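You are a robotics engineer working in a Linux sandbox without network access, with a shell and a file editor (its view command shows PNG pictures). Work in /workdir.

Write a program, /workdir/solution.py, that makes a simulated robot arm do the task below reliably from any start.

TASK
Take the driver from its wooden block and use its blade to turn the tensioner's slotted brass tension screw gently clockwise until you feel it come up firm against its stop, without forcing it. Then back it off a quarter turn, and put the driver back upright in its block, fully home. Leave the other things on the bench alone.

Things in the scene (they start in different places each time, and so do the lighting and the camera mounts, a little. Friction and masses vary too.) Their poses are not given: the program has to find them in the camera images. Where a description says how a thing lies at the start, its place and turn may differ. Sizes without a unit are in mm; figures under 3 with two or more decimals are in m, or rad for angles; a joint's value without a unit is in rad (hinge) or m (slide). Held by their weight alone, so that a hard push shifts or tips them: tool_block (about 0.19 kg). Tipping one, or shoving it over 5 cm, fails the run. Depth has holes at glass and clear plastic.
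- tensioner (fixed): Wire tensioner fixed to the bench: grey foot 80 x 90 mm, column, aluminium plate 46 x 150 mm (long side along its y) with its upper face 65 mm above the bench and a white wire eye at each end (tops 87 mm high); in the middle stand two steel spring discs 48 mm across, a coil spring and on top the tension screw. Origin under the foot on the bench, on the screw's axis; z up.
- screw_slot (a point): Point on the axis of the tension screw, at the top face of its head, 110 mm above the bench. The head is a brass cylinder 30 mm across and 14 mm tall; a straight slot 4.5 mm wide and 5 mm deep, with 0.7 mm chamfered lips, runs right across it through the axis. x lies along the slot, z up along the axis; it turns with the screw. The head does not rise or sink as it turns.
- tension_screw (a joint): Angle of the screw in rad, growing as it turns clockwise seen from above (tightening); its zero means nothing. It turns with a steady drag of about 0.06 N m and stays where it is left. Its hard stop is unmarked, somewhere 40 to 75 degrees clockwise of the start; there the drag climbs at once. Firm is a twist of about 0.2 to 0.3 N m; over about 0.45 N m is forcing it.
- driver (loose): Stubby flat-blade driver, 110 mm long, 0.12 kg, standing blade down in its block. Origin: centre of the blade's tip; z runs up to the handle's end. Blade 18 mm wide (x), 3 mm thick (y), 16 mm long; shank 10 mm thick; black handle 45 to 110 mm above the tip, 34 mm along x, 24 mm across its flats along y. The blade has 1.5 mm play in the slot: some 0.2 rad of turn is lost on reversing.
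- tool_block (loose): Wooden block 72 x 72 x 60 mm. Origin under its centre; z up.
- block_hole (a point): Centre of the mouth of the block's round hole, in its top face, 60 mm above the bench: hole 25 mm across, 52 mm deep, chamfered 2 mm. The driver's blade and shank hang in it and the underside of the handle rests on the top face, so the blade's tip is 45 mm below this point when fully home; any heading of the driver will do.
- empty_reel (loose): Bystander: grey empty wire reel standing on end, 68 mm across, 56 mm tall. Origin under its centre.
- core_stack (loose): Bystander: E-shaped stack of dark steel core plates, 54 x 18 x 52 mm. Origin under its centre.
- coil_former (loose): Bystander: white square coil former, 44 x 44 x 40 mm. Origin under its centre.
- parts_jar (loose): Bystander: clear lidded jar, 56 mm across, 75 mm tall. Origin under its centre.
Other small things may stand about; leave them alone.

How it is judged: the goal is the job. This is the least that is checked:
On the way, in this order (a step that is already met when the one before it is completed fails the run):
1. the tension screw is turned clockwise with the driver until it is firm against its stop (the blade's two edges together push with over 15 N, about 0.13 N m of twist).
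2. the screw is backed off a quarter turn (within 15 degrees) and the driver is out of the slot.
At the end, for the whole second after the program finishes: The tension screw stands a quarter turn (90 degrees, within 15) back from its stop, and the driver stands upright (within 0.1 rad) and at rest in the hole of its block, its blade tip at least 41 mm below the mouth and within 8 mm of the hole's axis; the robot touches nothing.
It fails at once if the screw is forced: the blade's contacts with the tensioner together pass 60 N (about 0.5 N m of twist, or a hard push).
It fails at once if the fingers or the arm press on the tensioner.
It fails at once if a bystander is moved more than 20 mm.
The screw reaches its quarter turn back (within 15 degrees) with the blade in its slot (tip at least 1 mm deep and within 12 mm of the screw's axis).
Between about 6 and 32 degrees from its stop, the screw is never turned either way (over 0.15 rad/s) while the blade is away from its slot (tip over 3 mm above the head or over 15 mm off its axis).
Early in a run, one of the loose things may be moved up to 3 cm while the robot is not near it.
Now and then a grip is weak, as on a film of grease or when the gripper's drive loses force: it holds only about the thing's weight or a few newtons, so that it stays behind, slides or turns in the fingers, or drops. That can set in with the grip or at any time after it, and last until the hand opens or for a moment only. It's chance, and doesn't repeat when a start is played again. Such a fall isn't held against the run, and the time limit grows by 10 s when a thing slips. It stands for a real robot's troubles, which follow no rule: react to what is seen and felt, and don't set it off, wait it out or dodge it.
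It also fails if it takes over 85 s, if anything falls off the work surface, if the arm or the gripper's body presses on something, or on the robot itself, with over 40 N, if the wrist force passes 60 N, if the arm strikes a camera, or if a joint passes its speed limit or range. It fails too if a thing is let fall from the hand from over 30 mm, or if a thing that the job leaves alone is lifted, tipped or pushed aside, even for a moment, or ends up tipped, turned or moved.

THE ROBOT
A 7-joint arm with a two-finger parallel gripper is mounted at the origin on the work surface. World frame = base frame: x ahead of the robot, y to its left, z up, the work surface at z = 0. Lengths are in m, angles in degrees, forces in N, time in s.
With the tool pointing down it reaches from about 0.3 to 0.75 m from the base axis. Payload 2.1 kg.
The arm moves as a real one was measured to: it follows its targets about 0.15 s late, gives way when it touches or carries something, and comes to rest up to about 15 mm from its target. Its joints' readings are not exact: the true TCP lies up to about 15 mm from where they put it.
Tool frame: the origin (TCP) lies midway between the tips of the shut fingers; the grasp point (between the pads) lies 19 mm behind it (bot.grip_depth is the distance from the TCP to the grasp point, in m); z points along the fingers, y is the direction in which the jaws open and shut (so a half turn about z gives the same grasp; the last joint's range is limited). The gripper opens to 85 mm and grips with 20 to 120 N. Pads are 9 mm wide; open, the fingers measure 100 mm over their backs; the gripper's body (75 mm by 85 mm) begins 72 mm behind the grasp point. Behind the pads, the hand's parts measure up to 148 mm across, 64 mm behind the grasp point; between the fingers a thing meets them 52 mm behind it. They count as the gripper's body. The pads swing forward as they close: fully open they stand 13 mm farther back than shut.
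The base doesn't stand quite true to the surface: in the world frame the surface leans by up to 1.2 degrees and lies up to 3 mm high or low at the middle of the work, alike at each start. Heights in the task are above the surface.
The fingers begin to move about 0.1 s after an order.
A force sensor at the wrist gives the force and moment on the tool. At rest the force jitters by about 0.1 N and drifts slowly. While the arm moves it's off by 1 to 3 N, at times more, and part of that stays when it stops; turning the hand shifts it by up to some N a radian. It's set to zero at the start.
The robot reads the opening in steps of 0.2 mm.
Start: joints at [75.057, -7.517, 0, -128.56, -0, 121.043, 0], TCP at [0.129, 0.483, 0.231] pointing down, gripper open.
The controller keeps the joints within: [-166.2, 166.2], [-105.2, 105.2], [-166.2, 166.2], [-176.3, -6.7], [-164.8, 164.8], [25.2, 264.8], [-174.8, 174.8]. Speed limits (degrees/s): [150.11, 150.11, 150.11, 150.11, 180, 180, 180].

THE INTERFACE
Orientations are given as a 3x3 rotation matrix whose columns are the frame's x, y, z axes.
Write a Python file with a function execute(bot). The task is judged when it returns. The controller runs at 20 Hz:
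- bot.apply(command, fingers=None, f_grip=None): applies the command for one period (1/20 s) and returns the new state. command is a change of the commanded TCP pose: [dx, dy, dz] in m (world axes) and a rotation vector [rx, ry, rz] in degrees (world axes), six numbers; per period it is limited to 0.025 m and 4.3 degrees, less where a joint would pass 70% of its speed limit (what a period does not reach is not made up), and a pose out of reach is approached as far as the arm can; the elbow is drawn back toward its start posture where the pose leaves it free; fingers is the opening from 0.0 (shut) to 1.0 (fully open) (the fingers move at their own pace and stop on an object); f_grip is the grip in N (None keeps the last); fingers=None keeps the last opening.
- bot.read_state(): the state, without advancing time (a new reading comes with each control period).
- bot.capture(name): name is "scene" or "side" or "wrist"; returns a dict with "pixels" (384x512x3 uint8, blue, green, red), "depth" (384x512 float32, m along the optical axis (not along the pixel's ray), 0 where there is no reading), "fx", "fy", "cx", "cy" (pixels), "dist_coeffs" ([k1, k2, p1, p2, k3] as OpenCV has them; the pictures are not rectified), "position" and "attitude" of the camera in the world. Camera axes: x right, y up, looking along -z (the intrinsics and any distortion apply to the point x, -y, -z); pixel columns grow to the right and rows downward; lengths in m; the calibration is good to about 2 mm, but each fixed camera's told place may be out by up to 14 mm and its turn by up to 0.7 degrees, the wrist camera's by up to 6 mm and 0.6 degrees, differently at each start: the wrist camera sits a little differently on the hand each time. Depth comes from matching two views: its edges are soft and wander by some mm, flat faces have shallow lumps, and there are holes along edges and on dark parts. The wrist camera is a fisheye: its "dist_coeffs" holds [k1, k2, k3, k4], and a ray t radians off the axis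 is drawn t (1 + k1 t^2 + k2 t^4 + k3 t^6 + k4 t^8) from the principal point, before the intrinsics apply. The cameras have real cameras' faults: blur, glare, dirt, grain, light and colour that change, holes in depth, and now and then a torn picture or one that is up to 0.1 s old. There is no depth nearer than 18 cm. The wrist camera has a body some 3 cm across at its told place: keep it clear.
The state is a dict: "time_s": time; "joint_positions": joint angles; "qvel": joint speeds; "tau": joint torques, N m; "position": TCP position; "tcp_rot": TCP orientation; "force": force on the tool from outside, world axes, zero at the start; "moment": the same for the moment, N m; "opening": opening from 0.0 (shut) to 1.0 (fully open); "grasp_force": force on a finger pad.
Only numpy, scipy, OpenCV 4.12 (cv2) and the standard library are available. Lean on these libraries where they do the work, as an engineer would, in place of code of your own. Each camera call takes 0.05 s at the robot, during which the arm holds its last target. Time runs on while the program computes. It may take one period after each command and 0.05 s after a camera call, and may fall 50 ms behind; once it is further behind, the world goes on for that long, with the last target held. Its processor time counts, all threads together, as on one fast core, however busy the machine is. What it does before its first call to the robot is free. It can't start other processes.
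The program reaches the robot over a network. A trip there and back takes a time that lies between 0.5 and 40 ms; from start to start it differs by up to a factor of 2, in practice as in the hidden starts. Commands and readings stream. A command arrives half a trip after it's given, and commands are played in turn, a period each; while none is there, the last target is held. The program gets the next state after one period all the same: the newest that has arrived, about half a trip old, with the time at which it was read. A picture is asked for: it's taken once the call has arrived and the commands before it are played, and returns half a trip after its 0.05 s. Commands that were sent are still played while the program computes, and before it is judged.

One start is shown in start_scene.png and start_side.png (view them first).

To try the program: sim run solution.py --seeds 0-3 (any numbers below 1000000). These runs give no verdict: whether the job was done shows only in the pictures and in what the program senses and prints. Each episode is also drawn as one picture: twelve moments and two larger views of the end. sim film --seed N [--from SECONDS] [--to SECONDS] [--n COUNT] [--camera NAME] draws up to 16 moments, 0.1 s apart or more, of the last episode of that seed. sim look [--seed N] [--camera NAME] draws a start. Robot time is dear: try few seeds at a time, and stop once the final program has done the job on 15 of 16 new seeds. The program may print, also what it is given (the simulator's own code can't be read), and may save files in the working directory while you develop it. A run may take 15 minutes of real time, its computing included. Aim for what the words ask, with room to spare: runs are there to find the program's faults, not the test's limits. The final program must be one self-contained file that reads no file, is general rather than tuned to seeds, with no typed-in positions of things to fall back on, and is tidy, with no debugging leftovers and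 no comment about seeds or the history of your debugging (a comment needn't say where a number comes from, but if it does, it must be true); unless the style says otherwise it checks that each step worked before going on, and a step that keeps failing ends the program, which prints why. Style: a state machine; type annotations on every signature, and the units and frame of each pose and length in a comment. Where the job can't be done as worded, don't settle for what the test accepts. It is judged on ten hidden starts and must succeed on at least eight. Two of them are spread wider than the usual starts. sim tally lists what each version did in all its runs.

View /workdir/start_scene.png

View /workdir/start_side.png

```bash
cd /workdir; ls -la; sim --help; sim run --help; sim look --help; sim film --help; nproc; python3 -V
```

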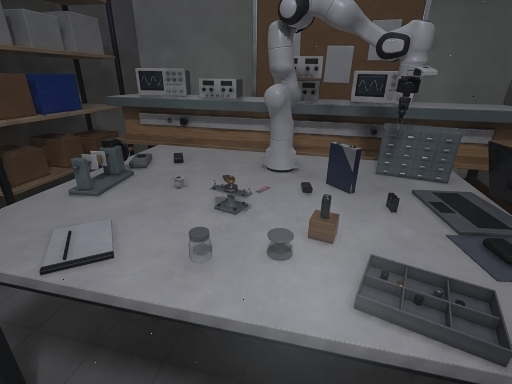

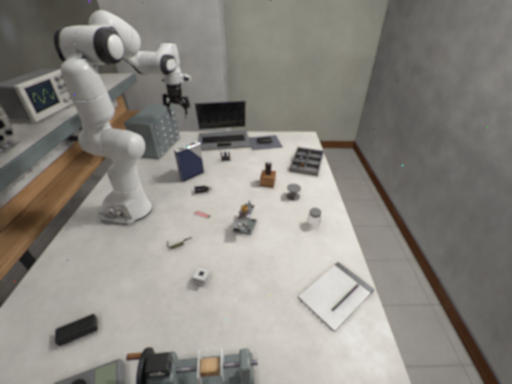

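```text
total 416
drwxr-xr-x  3 agent agent   4096 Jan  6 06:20 .
drwxr-xr-x 23 root  root    4096 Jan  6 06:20 ..
drwxr-xr-x  2 agent agent   4096 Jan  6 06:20 pics
-rw-r--r--  1 agent agent 195365 Jan  1  1970 start_scene.png
-rw-r--r--  1 agent agent 216225 Jan  1  1970 start_side.png
usage: sim [-h] {run,look,film,tally} ...

positional arguments:
  {run,look,film,tally}

options:
  -h, --help            show this help message and exit
usage: sim run [-h] [--seeds SEEDS] [--film] program

positional arguments:
  program

options:
  -h, --help     show this help message and exit
  --seeds SEEDS
  --film
usage: sim look [-h] [--seed SEED] [--camera CAMERA]

options:
  -h, --help       show this help message and exit
  --seed SEED
  --camera CAMERA
usage: sim film [-h] [--seed SEED] [--from START] [--to STOP] [--n N]
                [--camera CAMERA]

options:
  -h, --help       show this help message and exit
  --seed SEED
  --from START
  --to STOP
  --n N
  --camera CAMERA
4
Python 3.13.15
```

```bash
cd /workdir; for s in 1 2 3; do sim look --seed $s; done; sim look --seed 1 --camera wrist; ls pics; sim tally; python3 -c "import cv2, scipy, numpy; print(cv2.__version__, scipy.__version__, numpy.__version__)"; python3 -c "import matplotlib"
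```

```text
picture: /workdir/pics/look_1.png
picture: /workdir/pics/look_2.png
picture: /workdir/pics/look_3.png
picture: /workdir/pics/look_4.png
look_1.png
look_2.png
look_3.png
look_4.png
no runs yet
4.12.0 1.16.1 2.3.5
Traceback (most recent call last):
  File "<string>", line 1, in <module>
    import matplotlib
ModuleNotFoundError: No module named 'matplotlib'
```

View /workdir/pics/look_1.png

View /workdir/pics/look_2.png

View /workdir/pics/look_3.png

View /workdir/pics/look_4.png

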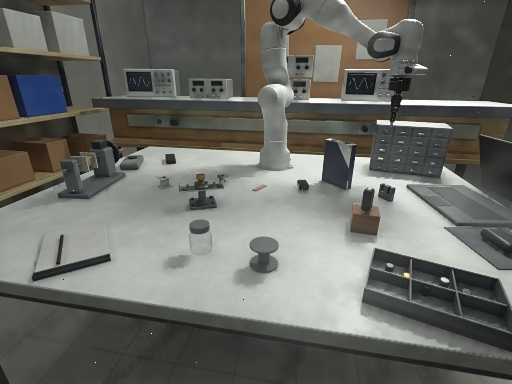

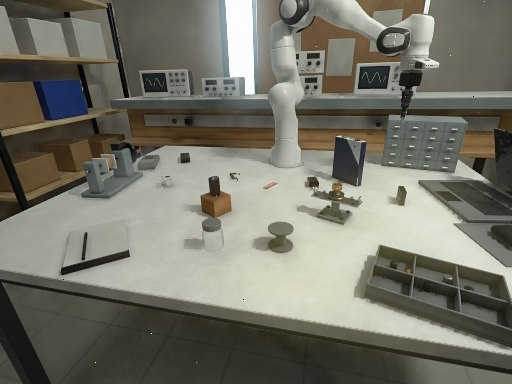

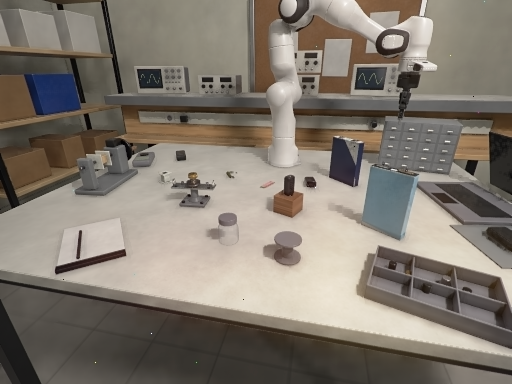

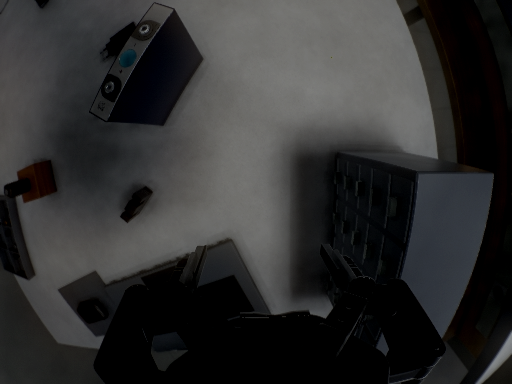

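```bash
mkdir -p /workdir/data; cd /workdir; cat > probe1.py <<'E'
import numpy as np, pickle, time, os
from scipy.spatial.transform import Rotation as Rot
def execute(bot):
    log=[];caps=[]
    s=bot.read_state(); print(s, bot.grip_depth, [a for a in dir(bot) if a[0]!='_'])
    def cap(n):
        c=bot.capture(n); c['state']=bot.read_state(); c['name']=n; caps.append(c); return c
    for n in ('scene','side','wrist'):
        c=cap(n); print(n,{k:v for k,v in c.items() if k not in('pixels','depth','state')})
    cp=np.array(s['position']); cR=np.array(s['tcp_rot'])
    def move(p,R,T,hold=15,fingers=None):
        nonlocal cp,cR
        n=int(T*20); p=np.array(p); dp=p-cp; rv=Rot.from_matrix(R@cR.T).as_rotvec(degrees=True)
        u=np.linspace(0,1,n+1); u=u**3*(10-15*u+6*u*u)
        c0=cp.copy()
        for i,d in enumerate(list(np.diff(u))+[0]*hold):
            st=bot.apply(np.r_[dp*d,rv*d],fingers); c0=c0+dp*d; st['cmd']=c0; log.append(st)
        cp=p;cR=R
    R0=cR.copy()
    Rz=lambda a:Rot.from_euler('z',a,degrees=True).as_matrix()
    move(cp+[0,0,.1],cR,1,0)
    move([.48,.0,.33],Rz(-75)@R0,2.5)
    cap('wrist');cap('scene');cap('side')
    move([.48,.12,.24],Rz(-75)@R0,1.5);cap('wrist')
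    move([.48,-.12,.24],Rz(-75)@R0,1.5);cap('wrist')
    move([.48,-.12,.24],Rz(-75+60)@R0,1.5);cap('wrist')
    move([.48,-.12,.24],Rz(-75-60)@R0,2.5,fingers=0.28);cap('wrist')
    move([.48,-.12,.24],Rz(-75)@R0,1.5,fingers=0.);cap('wrist')
    pickle.dump((caps,log),open('/workdir/data/p1_%d.pkl'%len(os.listdir('/workdir/data')),'wb'))
E
sim run probe1.py --seeds 0; ls data
```

```text
seed 0: ran (18.52 s)
  peaks (forces smoothed over 0.04 s; joint_speed as a share of its limit): {'wrist_N': 1.33, 'joint_speed': 0.47}
  printed:
    {'time_s': 0.0, 'joint_positions': array([ 7.50558501e+01, -7.40653522e+00,  3.12554528e-03, -1.28554740e+02,
           -1.36983637e-05,  1.21049527e+02,  3.08619084e-03]), 'qvel': array([-0.07398871, -0.03553796, -0.07369236, -0.02080998,  0.02181879,
            0.1159379 , -0.00749111]), 'tau': array([-1.33339658e-01, -2.68491525e+01, -2.30592577e-01,  2.34001209e+01,
            6.81391311e-01,  2.44392851e+00, -1.13458345e-02]), 'position': array([0.12888117, 0.48297522, 0.23040209]), 'tcp_rot': array([[ 2.57876655e-01,  9.66177747e-01, -4.37044856e-04],
           [ 9.66176311e-01, -2.57877025e-01, -1.66588121e-03],
           [-1.72224118e-03,  7.32948692e-06, -9.99998517e-01]]), 'force': array([0., 0., 0.]), 'moment': array([-0.00427795, -0.00276714, -0.00643472]), 'grasp_force': 0.0, 'opening': 1.0000819672131147} 0.0187 ['PlanningError', 'apply', 'capture', 'grip_depth', 'read_state']
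    scene {'fx': 278.93333333333334, 'fy': 278.93333333333334, 'cx': 255.76666666666668, 'cy': 191.76666666666668, 'dist_coeffs': array([0., 0., 0., 0., 0.]), 'position': array([1.34157857, 0.16928314, 0.44194399]), 'attitude': array([[-0.21677733, -0.38827663,  0.89568345],
           [ 0.97616347, -0.09618219,  0.19456072],
           [ 0.01060542,  0.91650982,  0.39987158]]), 'name': 'scene'}
    side {'fx': 267.2, 'fy': 267.2, 'cx': 258.4714285714286, 'cy': 197.44285714285712, 'dist_coeffs': array([-0.0299,  0.    ,  0.    ,  0.    ,  0.    ]), 'position': array([ 0.57971513, -0.91624672,  0.77965501]), 'attitude': array([[ 0.99988305, -0.00647149,  0.01385643],
           [ 0.01493491,  0.60816769, -0.79366807],
           [-0.00329082,  0.7937822 ,  0.60819322]]), 'name': 'side'}
    wrist {'fx': 240.1632, 'fy': 240.3296, 'cx': 248.4184, 'cy': 201.7048, 'dist_coeffs': array([-0.02291,  0.00038, -0.00085, -0.00023]), 'position': array([0.1235986 , 0.39971684, 0.40128142]), 'attitude': array([[-9.66263549e-01, -2.46817303e-01, -7.35932971e-02],
           [ 2.57555102e-01, -9.25586660e-01, -2.77407108e-01],
           [ 3.51900065e-04, -2.87002706e-01,  9.57929707e-01]]), 'name': 'wrist'}
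seed 0 drawn, picture: /workdir/pics/film_1_0.png
1 run
p1_0.pkl
```

```bash
cd /workdir; cat > v1.py <<'E'
import pickle,cv2,numpy as np
np.set_printoptions(precision=4,suppress=True,linewidth=160)
caps,log=pickle.load(open('data/p1_0.pkl','rb'))
w=[c for c in caps if c['name']=='wrist']
for c in w:
    s=c['state'];R=s['tcp_rot']
    print(s['time_s'],s['position'],R.T@(c['position']-s['position']),(R.T@c['attitude']).ravel(),s['force'],s['moment'])
def dv(d): 
    o=cv2.applyColorMap(np.clip((d-.15)/.45*255,0,255).astype('u1'),cv2.COLORMAP_TURBO);o[d==0]=0;return o
rows=[np.hstack([c['pixels'],dv(c['depth'])]) for c in w[1:]]
cv2.imwrite('a.png',np.hstack([np.vstack(rows[:3]),np.vstack(rows[3:6])]))
for s in log[::5]: print(s['time_s'],s['cmd'],(s['position']-s['cmd'])*1000,s['force'],s['moment'],round(s['opening'],3))
E
python3 v1.py
```

View /workdir/a.png

```text
0.1833 [0.1289 0.483  0.2304] [-0.0821  0.0164 -0.1708] [-0.0003 -0.9575 -0.2886 -1.      0.0002  0.0004 -0.0003  0.2886 -0.9575] [ 0.0275  0.1393 -0.0317] [0.0021 0.0102 0.0076]
4.5 [ 0.4756 -0.0022  0.3289] [-0.0821  0.0165 -0.1708] [-0.0015 -0.9574 -0.2888 -1.      0.0013  0.001  -0.0006  0.2888 -0.9574] [ 2.7347 -2.8331 -0.1614] [-0.0615 -0.1254 -0.0379]
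6.95 [0.4774 0.1165 0.2405] [-0.0821  0.0164 -0.1707] [-0.0003 -0.9575 -0.2886 -1.      0.0002  0.0004 -0.0003  0.2886 -0.9575] [ 2.5034 -2.7522  0.123 ] [-0.0353 -0.1473 -0.0193]
9.2667 [ 0.4736 -0.1178  0.2396] [-0.0821  0.0164 -0.1707] [-0.0002 -0.9574 -0.2888 -1.     -0.0001  0.001  -0.001   0.2888 -0.9574] [ 2.8683 -2.9285  0.0714] [-0.0729 -0.1238 -0.0375]
11.5833 [ 0.4729 -0.1201  0.2393] [-0.0821  0.0163 -0.1707] [-0.0001 -0.9573 -0.289  -1.     -0.      0.0005 -0.0005  0.289  -0.9573] [ 0.7696 -0.1399 -0.1274] [-0.0217 -0.0153 -0.0203]
14.9 [ 0.4725 -0.1215  0.2394] [-0.0821  0.0164 -0.1708] [-0.0003 -0.9575 -0.2886 -1.      0.0002  0.0005 -0.0004  0.2886 -0.9575] [ 1.1521 -5.8319  0.0353] [-0.1442 -0.1456 -0.0629]
17.2167 [ 0.473  -0.1197  0.2394] [-0.0821  0.0164 -0.1708] [-0.0003 -0.9574 -0.2886 -1.      0.0002  0.0004 -0.0003  0.2886 -0.9574] [ 2.7042 -2.907  -0.1428] [-0.0602 -0.1279 -0.0334]
0.2333 [0.1289 0.483  0.2305] [ 0.0315  0.0117 -0.1285] [-0.0613 -0.0201 -0.1011] [-0.0008  0.0002  0.0034] 1.0
0.4833 [0.1289 0.483  0.2467] [  0.0477   0.1162 -16.1866] [ 0.0483 -0.3729 -0.6445] [-0.0182  0.0068  0.006 ] 1.0
0.7333 [0.1289 0.483  0.2897] [  1.8689   7.0089 -37.5714] [-1.1953 -0.5693 -1.1703] [ 0.0028 -0.0145  0.0005] 1.0
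0.9833 [0.1289 0.483  0.3246] [  1.7269   6.3516 -21.4439] [-0.9757 -0.6882 -0.3689] [-0.0508  0.0078 -0.0219] 1.0
1.2333 [0.1289 0.4829 0.3304] [ 1.2241  4.5544 -2.0409] [-0.0633  0.0494  0.4186] [-0.0374 -0.0082 -0.0032] 1.0
1.4833 [0.1339 0.4761 0.3304] [-4.1572 10.1461 -1.8306] [-0.1357  0.2144  0.1344] [-0.0414  0.0182 -0.0213] 1.0
1.7333 [0.155  0.447  0.3304] [-15.9434  31.6618  -2.6563] [-0.1056  1.6716  0.0379] [0.0684 0.0497 0.0125] 1.0
1.9833 [0.1958 0.391  0.3303] [-24.5943  51.5812  -2.3285] [-0.4044  0.3571  0.0863] [0.0715 0.0373 0.003 ] 1.0
2.2333 [0.2527 0.3127 0.3303] [-30.9638  61.79    -0.272 ] [0.268  1.3308 0.6953] [0.0629 0.0149 0.0064] 1.0
2.4833 [0.3176 0.2234 0.3302] [-33.5086  62.7081   0.2599] [ 0.3352 -0.5518 -0.2674] [ 0.0069 -0.0499 -0.021 ] 1.0
2.7333 [0.3805 0.1369 0.3301] [-34.2213  54.7731   0.0723] [ 3.6449  0.3732 -2.0799] [-0.0422 -0.1175 -0.0358] 1.0
2.9833 [0.4317 0.0665 0.3301] [-38.9439  39.251   -0.7506] [ 2.3537 -4.0293  0.7927] [-0.1422 -0.0842 -0.0119] 1.0
3.2333 [0.4647 0.0211 0.33  ] [-27.6998  22.5269   0.1729] [ 3.5126 -3.7103 -0.6139] [-0.1218 -0.121  -0.0398] 1.0
3.4833 [0.4784 0.0022 0.33  ] [-13.474    5.445   -1.7646] [ 2.973  -2.0808 -0.4706] [-0.0985 -0.1428 -0.0454] 1.0
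3.7333 [ 0.48 -0.    0.33] [-4.4228 -3.2562 -2.3816] [ 2.8402 -3.1344 -0.1331] [-0.0945 -0.1511 -0.0269] 1.0
3.9833 [ 0.48 -0.    0.33] [-3.9881 -1.919  -1.3475] [ 2.3919 -2.7245  0.1333] [-0.0398 -0.0965 -0.0379] 1.0
4.2333 [ 0.48 -0.    0.33] [-4.2481 -2.2855 -0.9466] [ 2.682  -3.0013 -0.0826] [-0.0636 -0.1184 -0.0399] 1.0
4.6833 [0.48 0.   0.33] [-4.5179 -2.4297 -1.1571] [ 2.3406 -3.1243  0.1583] [-0.0507 -0.1213 -0.0357] 1.0
4.9333 [0.48   0.007  0.3248] [-4.6079 -8.4079  3.8975] [ 2.8474 -2.829   0.1281] [-0.0918 -0.1273 -0.0314] 1.0
5.1833 [0.48   0.0314 0.3065] [ -4.3721 -20.2217  16.0584] [ 2.6494 -4.9444 -0.0161] [-0.1092 -0.1174 -0.0153] 1.0
5.4333 [0.48   0.0675 0.2794] [ -3.8534 -25.3713  19.1918] [ 2.517  -2.9085 -0.1446] [-0.0991 -0.1619 -0.0238] 1.0
5.6833 [0.48   0.1004 0.2547] [ -4.0878 -22.4013  15.505 ] [ 3.4407 -1.8314  1.1015] [-0.036  -0.1287 -0.0219] 1.0
5.9333 [0.48   0.1177 0.2417] [ -3.6274 -12.5035   6.7736] [ 3.6252 -2.0935  0.5105] [-0.0053 -0.1403 -0.0342] 1.0
6.1833 [0.48 0.12 0.24] [-2.5355 -4.9388  0.5488] [ 2.5314 -2.7117  0.1216] [-0.0186 -0.1421 -0.0385] 1.0
6.4333 [0.48 0.12 0.24] [-2.3512 -4.4779  0.4055] [ 2.5969 -3.012  -0.0487] [-0.0473 -0.1509 -0.0138] 1.0
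6.6833 [0.48 0.12 0.24] [-2.4168 -4.0805  0.4479] [ 3.0288 -3.0327  0.0195] [-0.0332 -0.1439 -0.0221] 1.0
7.0 [0.48   0.1199 0.24  ] [-2.5843 -3.4557  0.4231] [ 2.5532 -2.6082 -0.0615] [-0.0436 -0.1449 -0.0114] 1.0
7.25 [0.48   0.1061 0.24  ] [-2.1954  8.9341  0.4717] [ 2.3187 -2.1331 -0.5375] [ 0.0019 -0.1234 -0.0225] 1.0
7.5 [0.48   0.0572 0.24  ] [ 0.3989 36.1617 -1.5187] [ 2.291  -1.2358  0.1136] [ 0.0926 -0.1402 -0.014 ] 1.0
7.75 [ 0.48  -0.015  0.24 ] [ 2.0887 46.5096 -2.243 ] [ 1.3859 -2.1185  0.5618] [-0.0235 -0.1804 -0.0328] 1.0
8.0 [ 0.48   -0.0809  0.24  ] [-0.967  37.5415 -0.8175] [ 1.5548 -3.8605  0.0648] [-0.1133 -0.1377 -0.0326] 1.0
8.25 [ 0.48   -0.1154  0.24  ] [-6.024  18.1837 -0.9281] [ 2.909  -4.5048 -0.1541] [-0.1706 -0.115  -0.0276] 1.0
8.5 [ 0.48 -0.12  0.24] [-7.0632  3.8357  0.0797] [ 2.6911 -3.1768  0.05  ] [-0.1291 -0.1224 -0.0393] 1.0
8.75 [ 0.48 -0.12  0.24] [-6.1757  3.7162 -0.7901] [ 2.803  -2.7594 -0.1004] [-0.0667 -0.1302 -0.0366] 1.0
9.0 [ 0.48 -0.12  0.24] [-6.2808  2.9168 -0.5306] [ 2.5366 -3.1231  0.1286] [-0.0861 -0.1285 -0.0326] 1.0
9.3167 [ 0.48 -0.12  0.24] [-6.4671  2.1047 -0.4445] [ 2.624  -2.9743 -0.2038] [-0.0778 -0.1346 -0.0411] 1.0
9.5667 [ 0.48 -0.12  0.24] [-6.5844  1.6166 -0.481 ] [ 2.8131 -3.0254  0.1178] [-0.072  -0.1387 -0.0368] 1.0
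9.8167 [ 0.48 -0.12  0.24] [-6.6954  1.2276 -0.4806] [ 2.8655 -2.5249 -0.4714] [-0.0635 -0.1258 -0.0349] 1.0
10.0667 [ 0.48 -0.12  0.24] [-6.7649  0.9712 -0.5381] [ 2.5379 -1.0326 -0.7407] [-0.0537 -0.1025 -0.0297] 1.0
10.3167 [ 0.48 -0.12  0.24] [-6.7889  0.94   -0.6156] [ 1.7336 -1.6473 -0.0978] [-0.0315 -0.0622 -0.0135] 1.0
10.5667 [ 0.48 -0.12  0.24] [-6.8268  0.918  -0.7273] [ 1.2008 -0.8366  0.1668] [-0.0257 -0.0395 -0.0004] 1.0
10.8167 [ 0.48 -0.12  0.24] [-6.8302  0.9037 -0.7838] [ 0.6602 -0.6596  0.009 ] [-0.0324 -0.0237  0.0058] 1.0
11.0667 [ 0.48 -0.12  0.24] [-6.8392  0.804  -0.7395] [ 0.975   0.025  -0.1274] [-0.0219 -0.0246 -0.0079] 1.0
11.3167 [ 0.48 -0.12  0.24] [-6.9201  0.3189 -0.7289] [ 0.5151 -0.3188 -0.1299] [-0.0218 -0.0308 -0.008 ] 1.0
11.6333 [ 0.48 -0.12  0.24] [-7.0707 -0.1835 -0.7054] [ 0.6478 -0.252   0.3435] [-0.0285 -0.0341  0.0006] 1.0
11.8833 [ 0.48 -0.12  0.24] [-7.1236 -0.2897 -0.7273] [ 0.7018 -0.1808 -0.2425] [-0.0136 -0.041  -0.0121] 0.697
12.1333 [ 0.48 -0.12  0.24] [-7.2866 -0.6292 -0.8416] [ 0.9885 -0.345  -0.3402] [-0.035  -0.0185 -0.006 ] 0.283
12.3833 [ 0.48 -0.12  0.24] [-7.2362 -0.3607 -0.8104] [ 0.9926  0.2298 -0.3191] [-0.0313 -0.0558 -0.0084] 0.28
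12.6333 [ 0.48 -0.12  0.24] [-7.2057 -0.3396 -0.6845] [ 1.2815 -0.4347  0.7171] [-0.0172 -0.096  -0.0115] 0.28
12.8833 [ 0.48 -0.12  0.24] [-7.2566 -0.5168 -0.5809] [ 1.7053 -1.6576  0.255 ] [-0.0327 -0.1157 -0.0333] 0.28
13.1333 [ 0.48 -0.12  0.24] [-7.286  -0.7281 -0.5097] [ 2.6318 -3.3985  0.6692] [-0.068  -0.152  -0.0208] 0.28
13.3833 [ 0.48 -0.12  0.24] [-7.3233 -1.0328 -0.4553] [ 2.7413 -4.3823 -0.5052] [-0.0895 -0.1516 -0.0371] 0.28
13.6333 [ 0.48 -0.12  0.24] [-7.4052 -1.2729 -0.4828] [ 1.3671 -4.9084 -0.5298] [-0.1461 -0.1428 -0.0401] 0.28
13.8833 [ 0.48 -0.12  0.24] [-7.4819 -1.4661 -0.5533] [ 0.9689 -6.0599 -0.3577] [-0.1235 -0.1386 -0.0424] 0.28
14.1333 [ 0.48 -0.12  0.24] [-7.4806 -1.5522 -0.5271] [ 1.3693 -5.5939 -0.0455] [-0.163  -0.1511 -0.0401] 0.28
14.3833 [ 0.48 -0.12  0.24] [-7.469  -1.5343 -0.5406] [ 1.2839 -5.8331 -0.1401] [-0.1683 -0.1543 -0.0325] 0.28
14.6333 [ 0.48 -0.12  0.24] [-7.4923 -1.5284 -0.5476] [ 1.2725 -5.9525  0.0078] [-0.1404 -0.1477 -0.042 ] 0.28
14.95 [ 0.48 -0.12  0.24] [-7.4657 -1.4743 -0.5593] [ 1.225  -5.7414 -0.1598] [-0.1568 -0.1398 -0.0679] 0.28
15.2 [ 0.48 -0.12  0.24] [-7.4812 -1.5189 -0.5711] [ 1.1324 -5.9067  0.0037] [-0.176  -0.1584 -0.0516] 0.003
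15.45 [ 0.48 -0.12  0.24] [-7.4724 -1.5071 -0.5484] [ 1.9805 -5.1028  0.4811] [-0.1588 -0.149  -0.0587] 0.0
15.7 [ 0.48 -0.12  0.24] [-7.3682 -1.0562 -0.5572] [ 2.1276 -5.1152  0.1268] [-0.121  -0.1514 -0.0415] 0.0
15.95 [ 0.48 -0.12  0.24] [-7.2512 -0.849  -0.5282] [ 2.6867 -3.7255 -0.2383] [-0.1131 -0.1527 -0.045 ] 0.0
16.2 [ 0.48 -0.12  0.24] [-7.1285 -0.2415 -0.5519] [ 2.618  -3.9112 -0.7406] [-0.0814 -0.1395 -0.0343] 0.0
16.45 [ 0.48 -0.12  0.24] [-6.9878  0.2694 -0.5613] [ 2.1799 -3.2496 -0.0594] [-0.0634 -0.1329 -0.0469] 0.0
16.7 [ 0.48 -0.12  0.24] [-6.9854  0.3413 -0.5627] [ 2.5948 -2.8476 -0.1356] [-0.0765 -0.135  -0.0311] 0.0
16.95 [ 0.48 -0.12  0.24] [-7.0096  0.2758 -0.5694] [ 2.7203 -2.9315  0.0324] [-0.0622 -0.1314 -0.0424] 0.0
```

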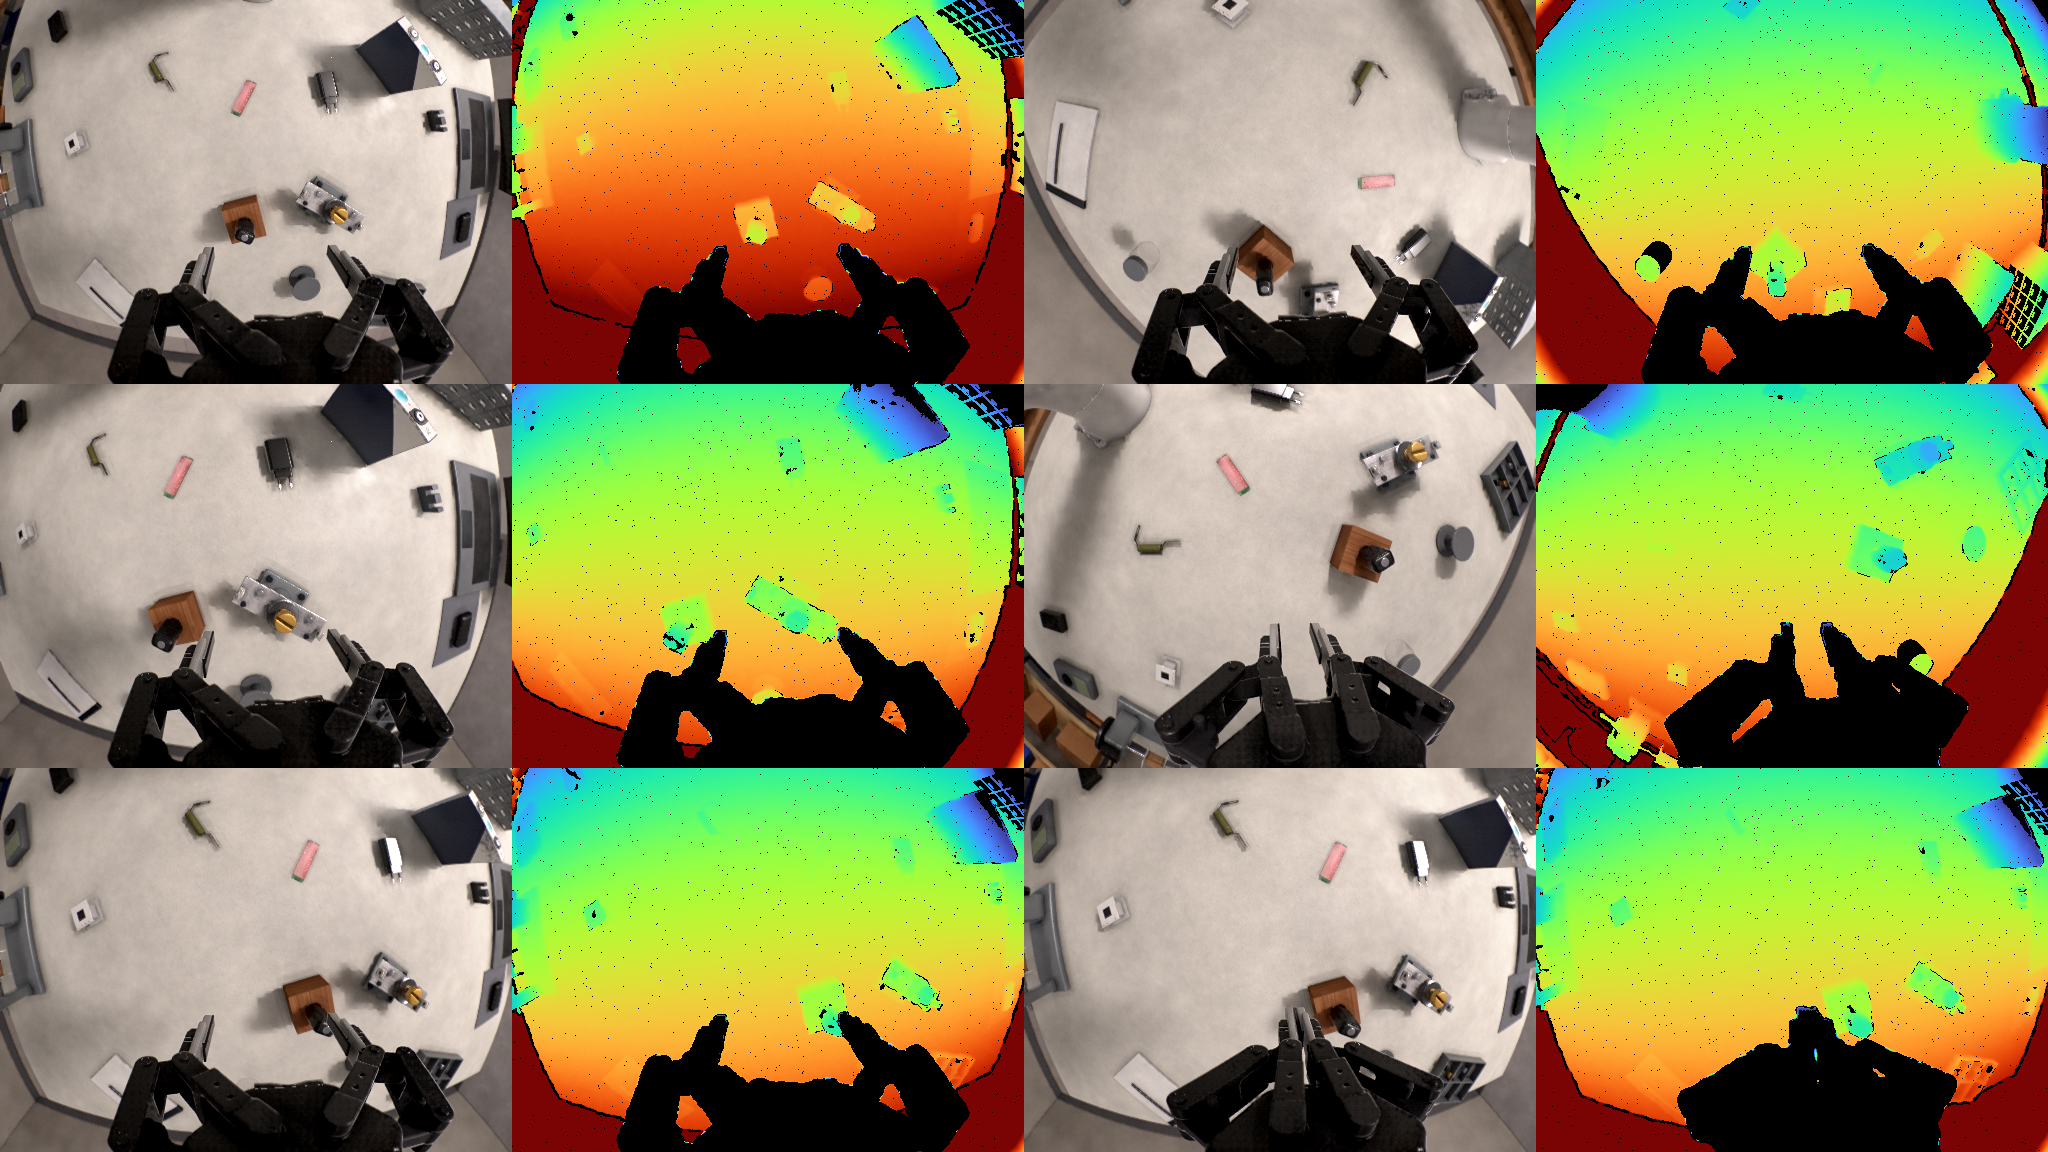

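```bash
cd /workdir; cat > geo.py <<'E'
import numpy as np, cv2, pickle
np.set_printoptions(precision=4,suppress=True,linewidth=160)
def KD(c): return np.array([[c['fx'],0,c['cx']],[0,c['fy'],c['cy']],[0,0,1]]),np.array(c['dist_coeffs'],float)
def cloud(c):
    K,D=KD(c); u,v=np.meshgrid(np.arange(512.),np.arange(384.)); p=np.stack([u,v],-1).reshape(-1,1,2)
    n=(cv2.fisheye.undistortPoints(p,K,D) if len(D)==4 else cv2.undistortPoints(p,K,D)).reshape(384,512,2)
    r=np.dstack([n[...,0],-n[...,1],-np.ones((384,512))])
    return (r*c['depth'][...,None])@c['attitude'].T+c['position']
def proj(c,P):
    K,D=KD(c); q=(P.reshape(-1,3)-c['position'])@c['attitude']*[1,-1,-1]
    return cv2.fisheye.distortPoints((q[:,:2]/q[:,2:]).reshape(-1,1,2),K,D).reshape(P.shape[:-1]+(2,))
E
cat > v2.py <<'E'
from geo import *
caps,log=pickle.load(open('data/p1_0.pkl','rb'))
w=[c for c in caps if c['name']=='wrist']
for c in w[1:]:
    P=cloud(c); m=(c['depth']>0)&(abs(P[...,2])<.025)&(abs(P[...,0]-.5)<.25)&(abs(P[...,1])<.35)
    Q=P[m]
    for i in range(4):
        A=np.c_[Q[:,:2]-[.5,0],np.ones(len(Q))];k=np.linalg.lstsq(A,Q[:,2],rcond=None)[0];r=Q[:,2]-A@k;Q=Q[abs(r)<2.5*r.std()]
    h=P[...,2]-(P[...,:2]-[.5,0])@k[:2]-k[2]
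    hsv=cv2.cvtColor(c['pixels'],cv2.COLOR_BGR2HSV)
    b=(hsv[...,0]>12)&(hsv[...,0]<30)&(hsv[...,1]>110)&(abs(h-.11)<.01)&(c['depth']>0)&(abs(P[...,1])<.3)&(P[...,0]>.3)
    wd=(hsv[...,0]<16)&(hsv[...,1]>110)&(abs(h-.06)<.006)&(c['depth']>0)&(abs(P[...,1])<.3)&(P[...,0]>.3)
    print(k,r.std(),'brass',b.sum(),np.median(P[b],0),np.median(h[b]),'wood',np.median(P[wd],0),np.median(h[wd]))
def crop(c,u,v,r=48): return cv2.resize(c['pixels'][v-r:v+r,u-r:u+r],None,fx=6,fy=6,interpolation=cv2.INTER_CUBIC)
cv2.imwrite('a.png',np.vstack([np.hstack([crop(w[2],280,230),crop(w[2],172,240),crop(w[1],243,222)]),np.hstack([crop(w[5],385,75),crop(w[5],345,172),crop(w[4],242,262)])]))
E
python3 v2.py
```

View /workdir/a.png

```text
[ 0.0154 -0.0234  0.0065] 0.0009247585197630967 brass 192 [0.534  0.1435 0.1122] 0.10854622533354341 wood [ 0.5522 -0.0271  0.0677] 0.05969189255375915
[ 0.0183 -0.0203  0.0089] 0.0008113625429560646 brass 355 [0.5327 0.1489 0.1157] 0.10919190330508338 wood [ 0.5526 -0.0118  0.0701] 0.05986901952763526
[ 0.0117 -0.0279  0.0038] 0.0008102820744187422 brass 189 [0.5303 0.1411 0.1079] 0.10783914080308438 wood [ 0.5493 -0.0411  0.0654] 0.05990265001000626
[ 0.0179 -0.0225  0.0048] 0.000805872628427919 brass 4 [ 0.5569 -0.0402  0.1114] 0.1046728973060019 wood [ 0.5516 -0.038   0.0664] 0.05977369409140092
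[ 0.0033 -0.0277  0.0038] 0.0008266050667330389 brass 267 [0.5284 0.139  0.1086] 0.10870742470158538 wood [ 0.5473 -0.0367  0.0646] 0.05971262499469519
[ 0.0114 -0.0295  0.0038] 0.0008129530846850392 brass 178 [0.5296 0.141  0.1079] 0.10790224170990886 wood [ 0.5491 -0.0391  0.0652] 0.059851244588699976
```

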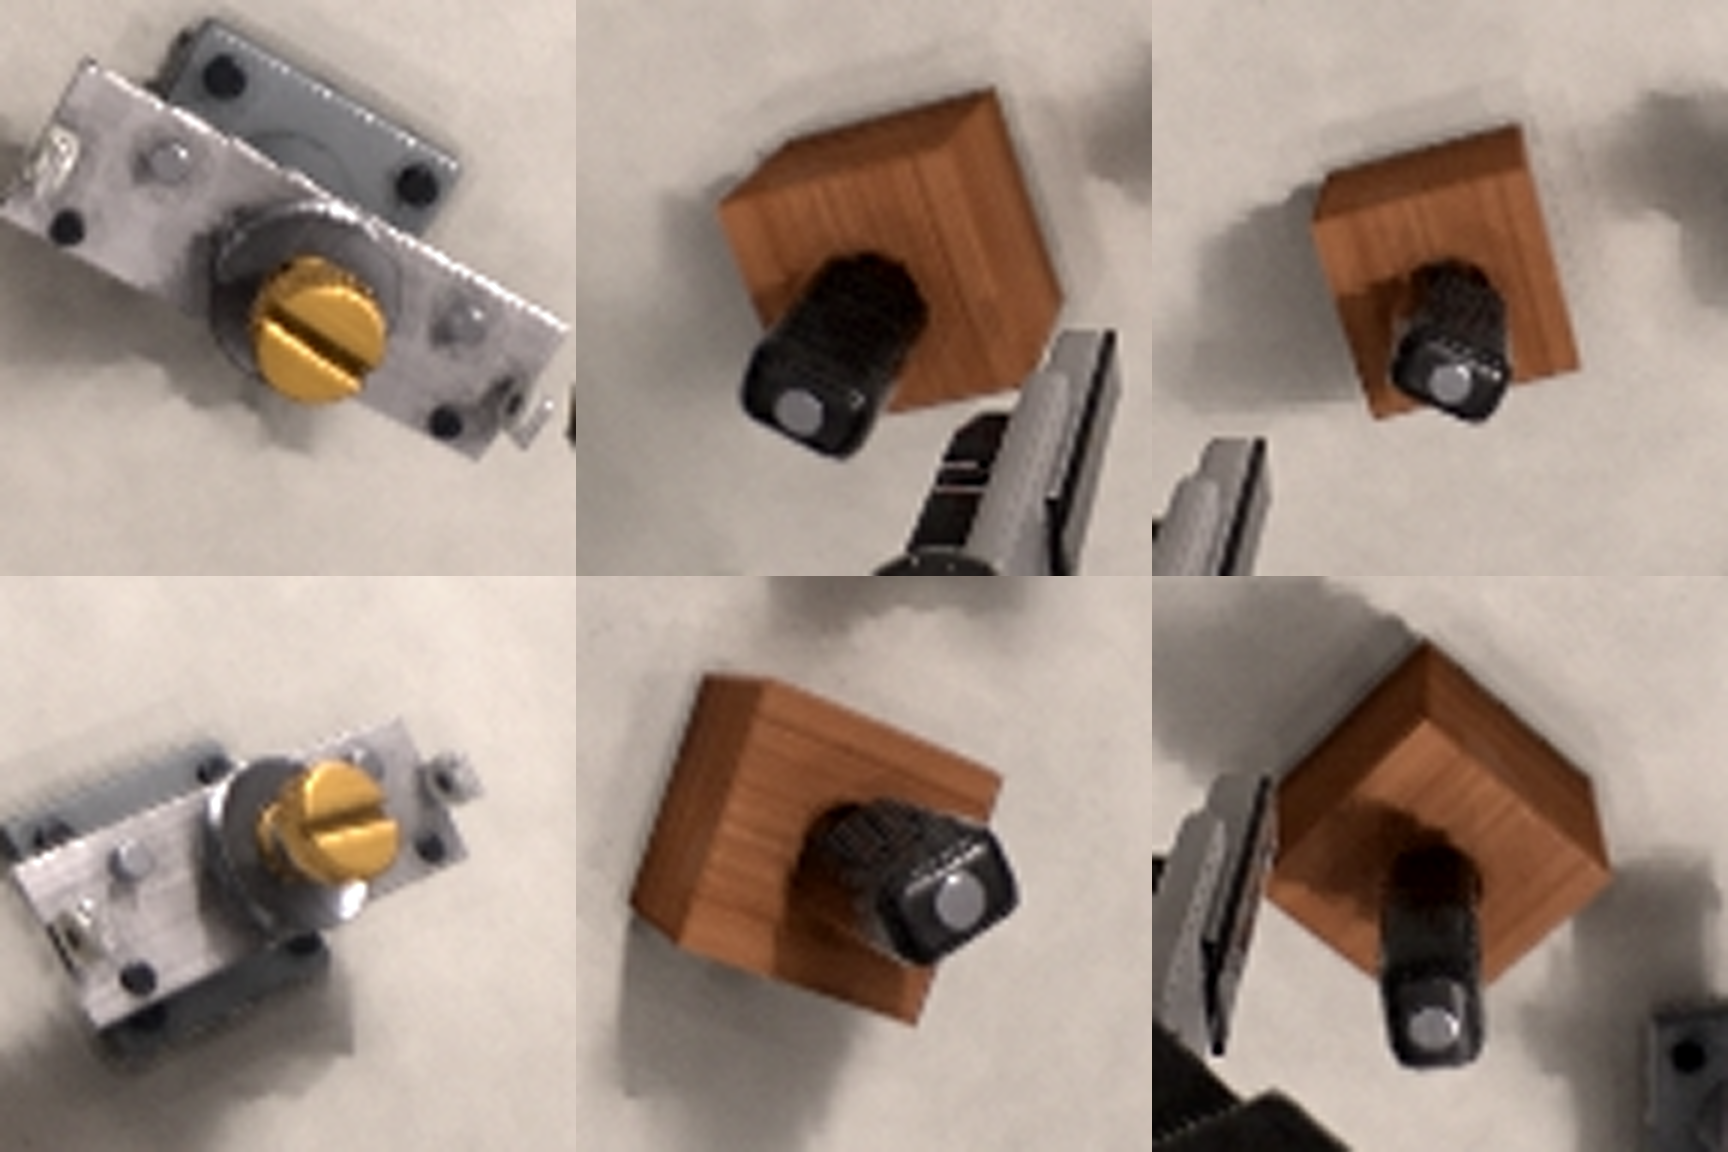

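```bash
cd /workdir; cat > probe2.py <<'E'
import numpy as np, pickle, time, os, cv2
from scipy.spatial.transform import Rotation as Rot
exec(open('/workdir/geo.py').read())
def Rt(yaw,n=np.array([0,0,1.])):
    z=-n/np.linalg.norm(n); x=np.array([np.cos(yaw),np.sin(yaw),0]); x-=z*(x@z); x/=np.linalg.norm(x); return np.c_[x,np.cross(z,x),z]
def analyse(c):
    P=cloud(c); ok=(c['depth']>0)&(abs(P[...,0]-.55)<.25)&(abs(P[...,1])<.35);Q=P[ok&(abs(P[...,2])<.025)][::7]
    for i in range(4):
        A=np.c_[Q[:,:2],np.ones(len(Q))];k=np.linalg.lstsq(A,Q[:,2],rcond=None)[0];r=Q[:,2]-A@k;Q=Q[abs(r)<2.5*r.std()]
    h=P[...,2]-P[...,:2]@k[:2]-k[2]
    im=c['pixels'].astype('f4'); im/=np.median(im[ok&(abs(h)<.003)],0)
    s=(im[...,2]-im[...,0])/(im.sum(-1)+.05)
    b=ok&(s>.12)&(abs(h-.11)<.006); w=ok&(s>.12)&(abs(h-.06)<.005)
    return k,P,h,s,np.median(P[b],0),np.median(P[w],0),ok
def execute(bot):
    log=[];caps=[]
    try: run(bot,log,caps)
    finally: pickle.dump((caps,log),open('/workdir/data/p2_%d.pkl'%len(os.listdir('/workdir/data')),'wb'))
def run(bot,log,caps):
    s=bot.read_state()
    def cap(n,tag=''):
        c=bot.capture(n); c['state']=bot.read_state(); c['name']=n; c['tag']=tag; caps.append(c); return c
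    for n in ('scene','side'): cap(n,'start')
    cp=np.array(s['position']); cR=np.array(s['tcp_rot']); rp=cp.copy(); rR=cR.copy(); tag=['']
    def step(dp,rv=np.zeros(3),f=None,g=None):
        nonlocal cp,cR,s
        s=bot.apply(np.r_[dp,rv],f,g); cp=cp+dp; cR=Rot.from_rotvec(rv,degrees=True).as_matrix()@cR
        log.append(dict(s,cmd=cp,cR=cR,tag=tag[0],ref=rp))
    def move(p,R,T,settle=16,f=None):
        nonlocal rp,rR
        n=int(T*20); p=np.array(p); dp=p-rp; rv=Rot.from_matrix(R@rR.T).as_rotvec(degrees=True); rp=p;rR=R
        u=np.linspace(0,1,n+1); u=u*u*(3-2*u)
        for d in np.diff(u): step(dp*d,rv*d,f)
        for i in range(4): step(np.zeros(3))
        for i in range(settle): step(.15*(p-s['position']),.15*Rot.from_matrix(R@s['tcp_rot'].T).as_rotvec(degrees=True))
    tag[0]='survey'
    move(cp+[0,0,.08],cR,.6,0)
    move([.6,.0,.33],Rt(0),2.5,4)
    k,P,h,sat,head,blk,ok=analyse(cap('wrist','survey')); n=np.r_[-k[:2],1]; print(k,head,blk)
    tag[0]='headtop'; move([head[0]+.082,head[1]+.016,head[2]+.06],Rt(0,n),1.5); c=cap('wrist','headtop')
    k,P,h,sat,head,_,ok=analyse(c)
    g=np.mgrid[-12:12.1:.5,-12:12.1:.5].reshape(2,-1).T/1000; g=g[np.hypot(*g.T)<.012]
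    uv=proj(c,np.c_[g,np.zeros(len(g))]+head).astype('f4'); v=cv2.remap(c['pixels'][...,2],uv[None,:,0],uv[None,:,1],1)[0].astype(float)
    A=np.radians(np.arange(-90,90,2)); sy=A[np.argmin([v[abs(-g[:,0]*np.sin(a)+g[:,1]*np.cos(a))<.002].mean() for a in A])]; print('slot',np.degrees(sy),head)
    tag[0]='drvtop'; move([blk[0]+.082,blk[1]+.016,blk[2]+.11],Rt(0,n),1.8); c=cap('wrist','drvtop')
    k,P,h,sat,_,blk,ok=analyse(c)
    top=P[ok&(abs(h-.125)<.005)&(np.hypot(*(P[...,:2]-blk[:2]).transpose(2,0,1))<.04)]; d=np.median(top,0)
    g=np.mgrid[-22:22.1:.5,-22:22.1:.5].reshape(2,-1).T/1000
    uv=proj(c,np.c_[g,np.zeros(len(g))]+d).astype('f4'); v=cv2.remap(sat,uv[None,:,0],uv[None,:,1],1)[0]; q=g[v<.12]; d[:2]+=q.mean(0)
    e=np.linalg.eigh(np.cov(q.T))[1][:,1]; dy=np.arctan(e[1]/e[0]); print('drv',d,np.degrees(dy))
    tag[0]='pregrasp'; move(d+[0,0,.02],Rt(dy,n),1.5); cap('wrist','pregrasp')
    tag[0]='down'; move(d-n*.045,Rt(dy,n),1.); cap('wrist','down')
    tag[0]='close'
    for i in range(25): step(np.zeros(3),f=0.,g=80)
    cap('wrist','closed')
    tag[0]='lift'; move(d+n*.06,Rt(dy,n),1.5); cap('wrist','lifted')
    tip=.065
    tag[0]='over'; move(head+n*(tip+.05),Rt(sy+1,n),2.); cap('wrist','over+')
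    move(head+n*(tip+.05),Rt(sy,n),1.3); cap('wrist','over50')
    move(head+n*(tip+.025),Rt(sy,n),.7); cap('wrist','over25')
    tag[0]='rampy'
    for sg in (1,-1,-1,1):
        for i in range(20): step(rR[:,1]*.0002*sg)
        for i in range(8): step(np.zeros(3))
        cap('wrist','ramp')
    tag[0]='touch'
    f0=np.array(s['force'])
    for i in range(120):
        step(-n*.0005)
        if i==30: cap('wrist','over10')
        if s['force'][2]-f0[2]>6: break
    for i in range(20): step(np.zeros(3))
    cap('wrist','touch')
    tag[0]='slide'
    for sg in (1,-1,-1,1):
        for i in range(25): step(rR[:,1]*.0003*sg)
        cap('wrist','slide')
E
sim run probe2.py --seeds 1; ls data
```

```text
seed 1: ran (42.55 s, 0.4 s of it while the program computed)
  peaks (forces smoothed over 0.04 s; joint_speed as a share of its limit): {'wrist_N': 9.14, 'joint_speed': 0.36}
  printed:
    [ 0.0153 -0.0194 -0.0042] [ 0.5183 -0.1987  0.1163] [0.5755 0.3017 0.0586]
    slot -78.0 [ 0.5116 -0.2017  0.1158]
    drv [0.5837 0.3228 0.1285] -40.842735502570775
seed 1 drawn, picture: /workdir/pics/film_2_1.png
1 run
p1_0.pkl
p2_1.pkl
```

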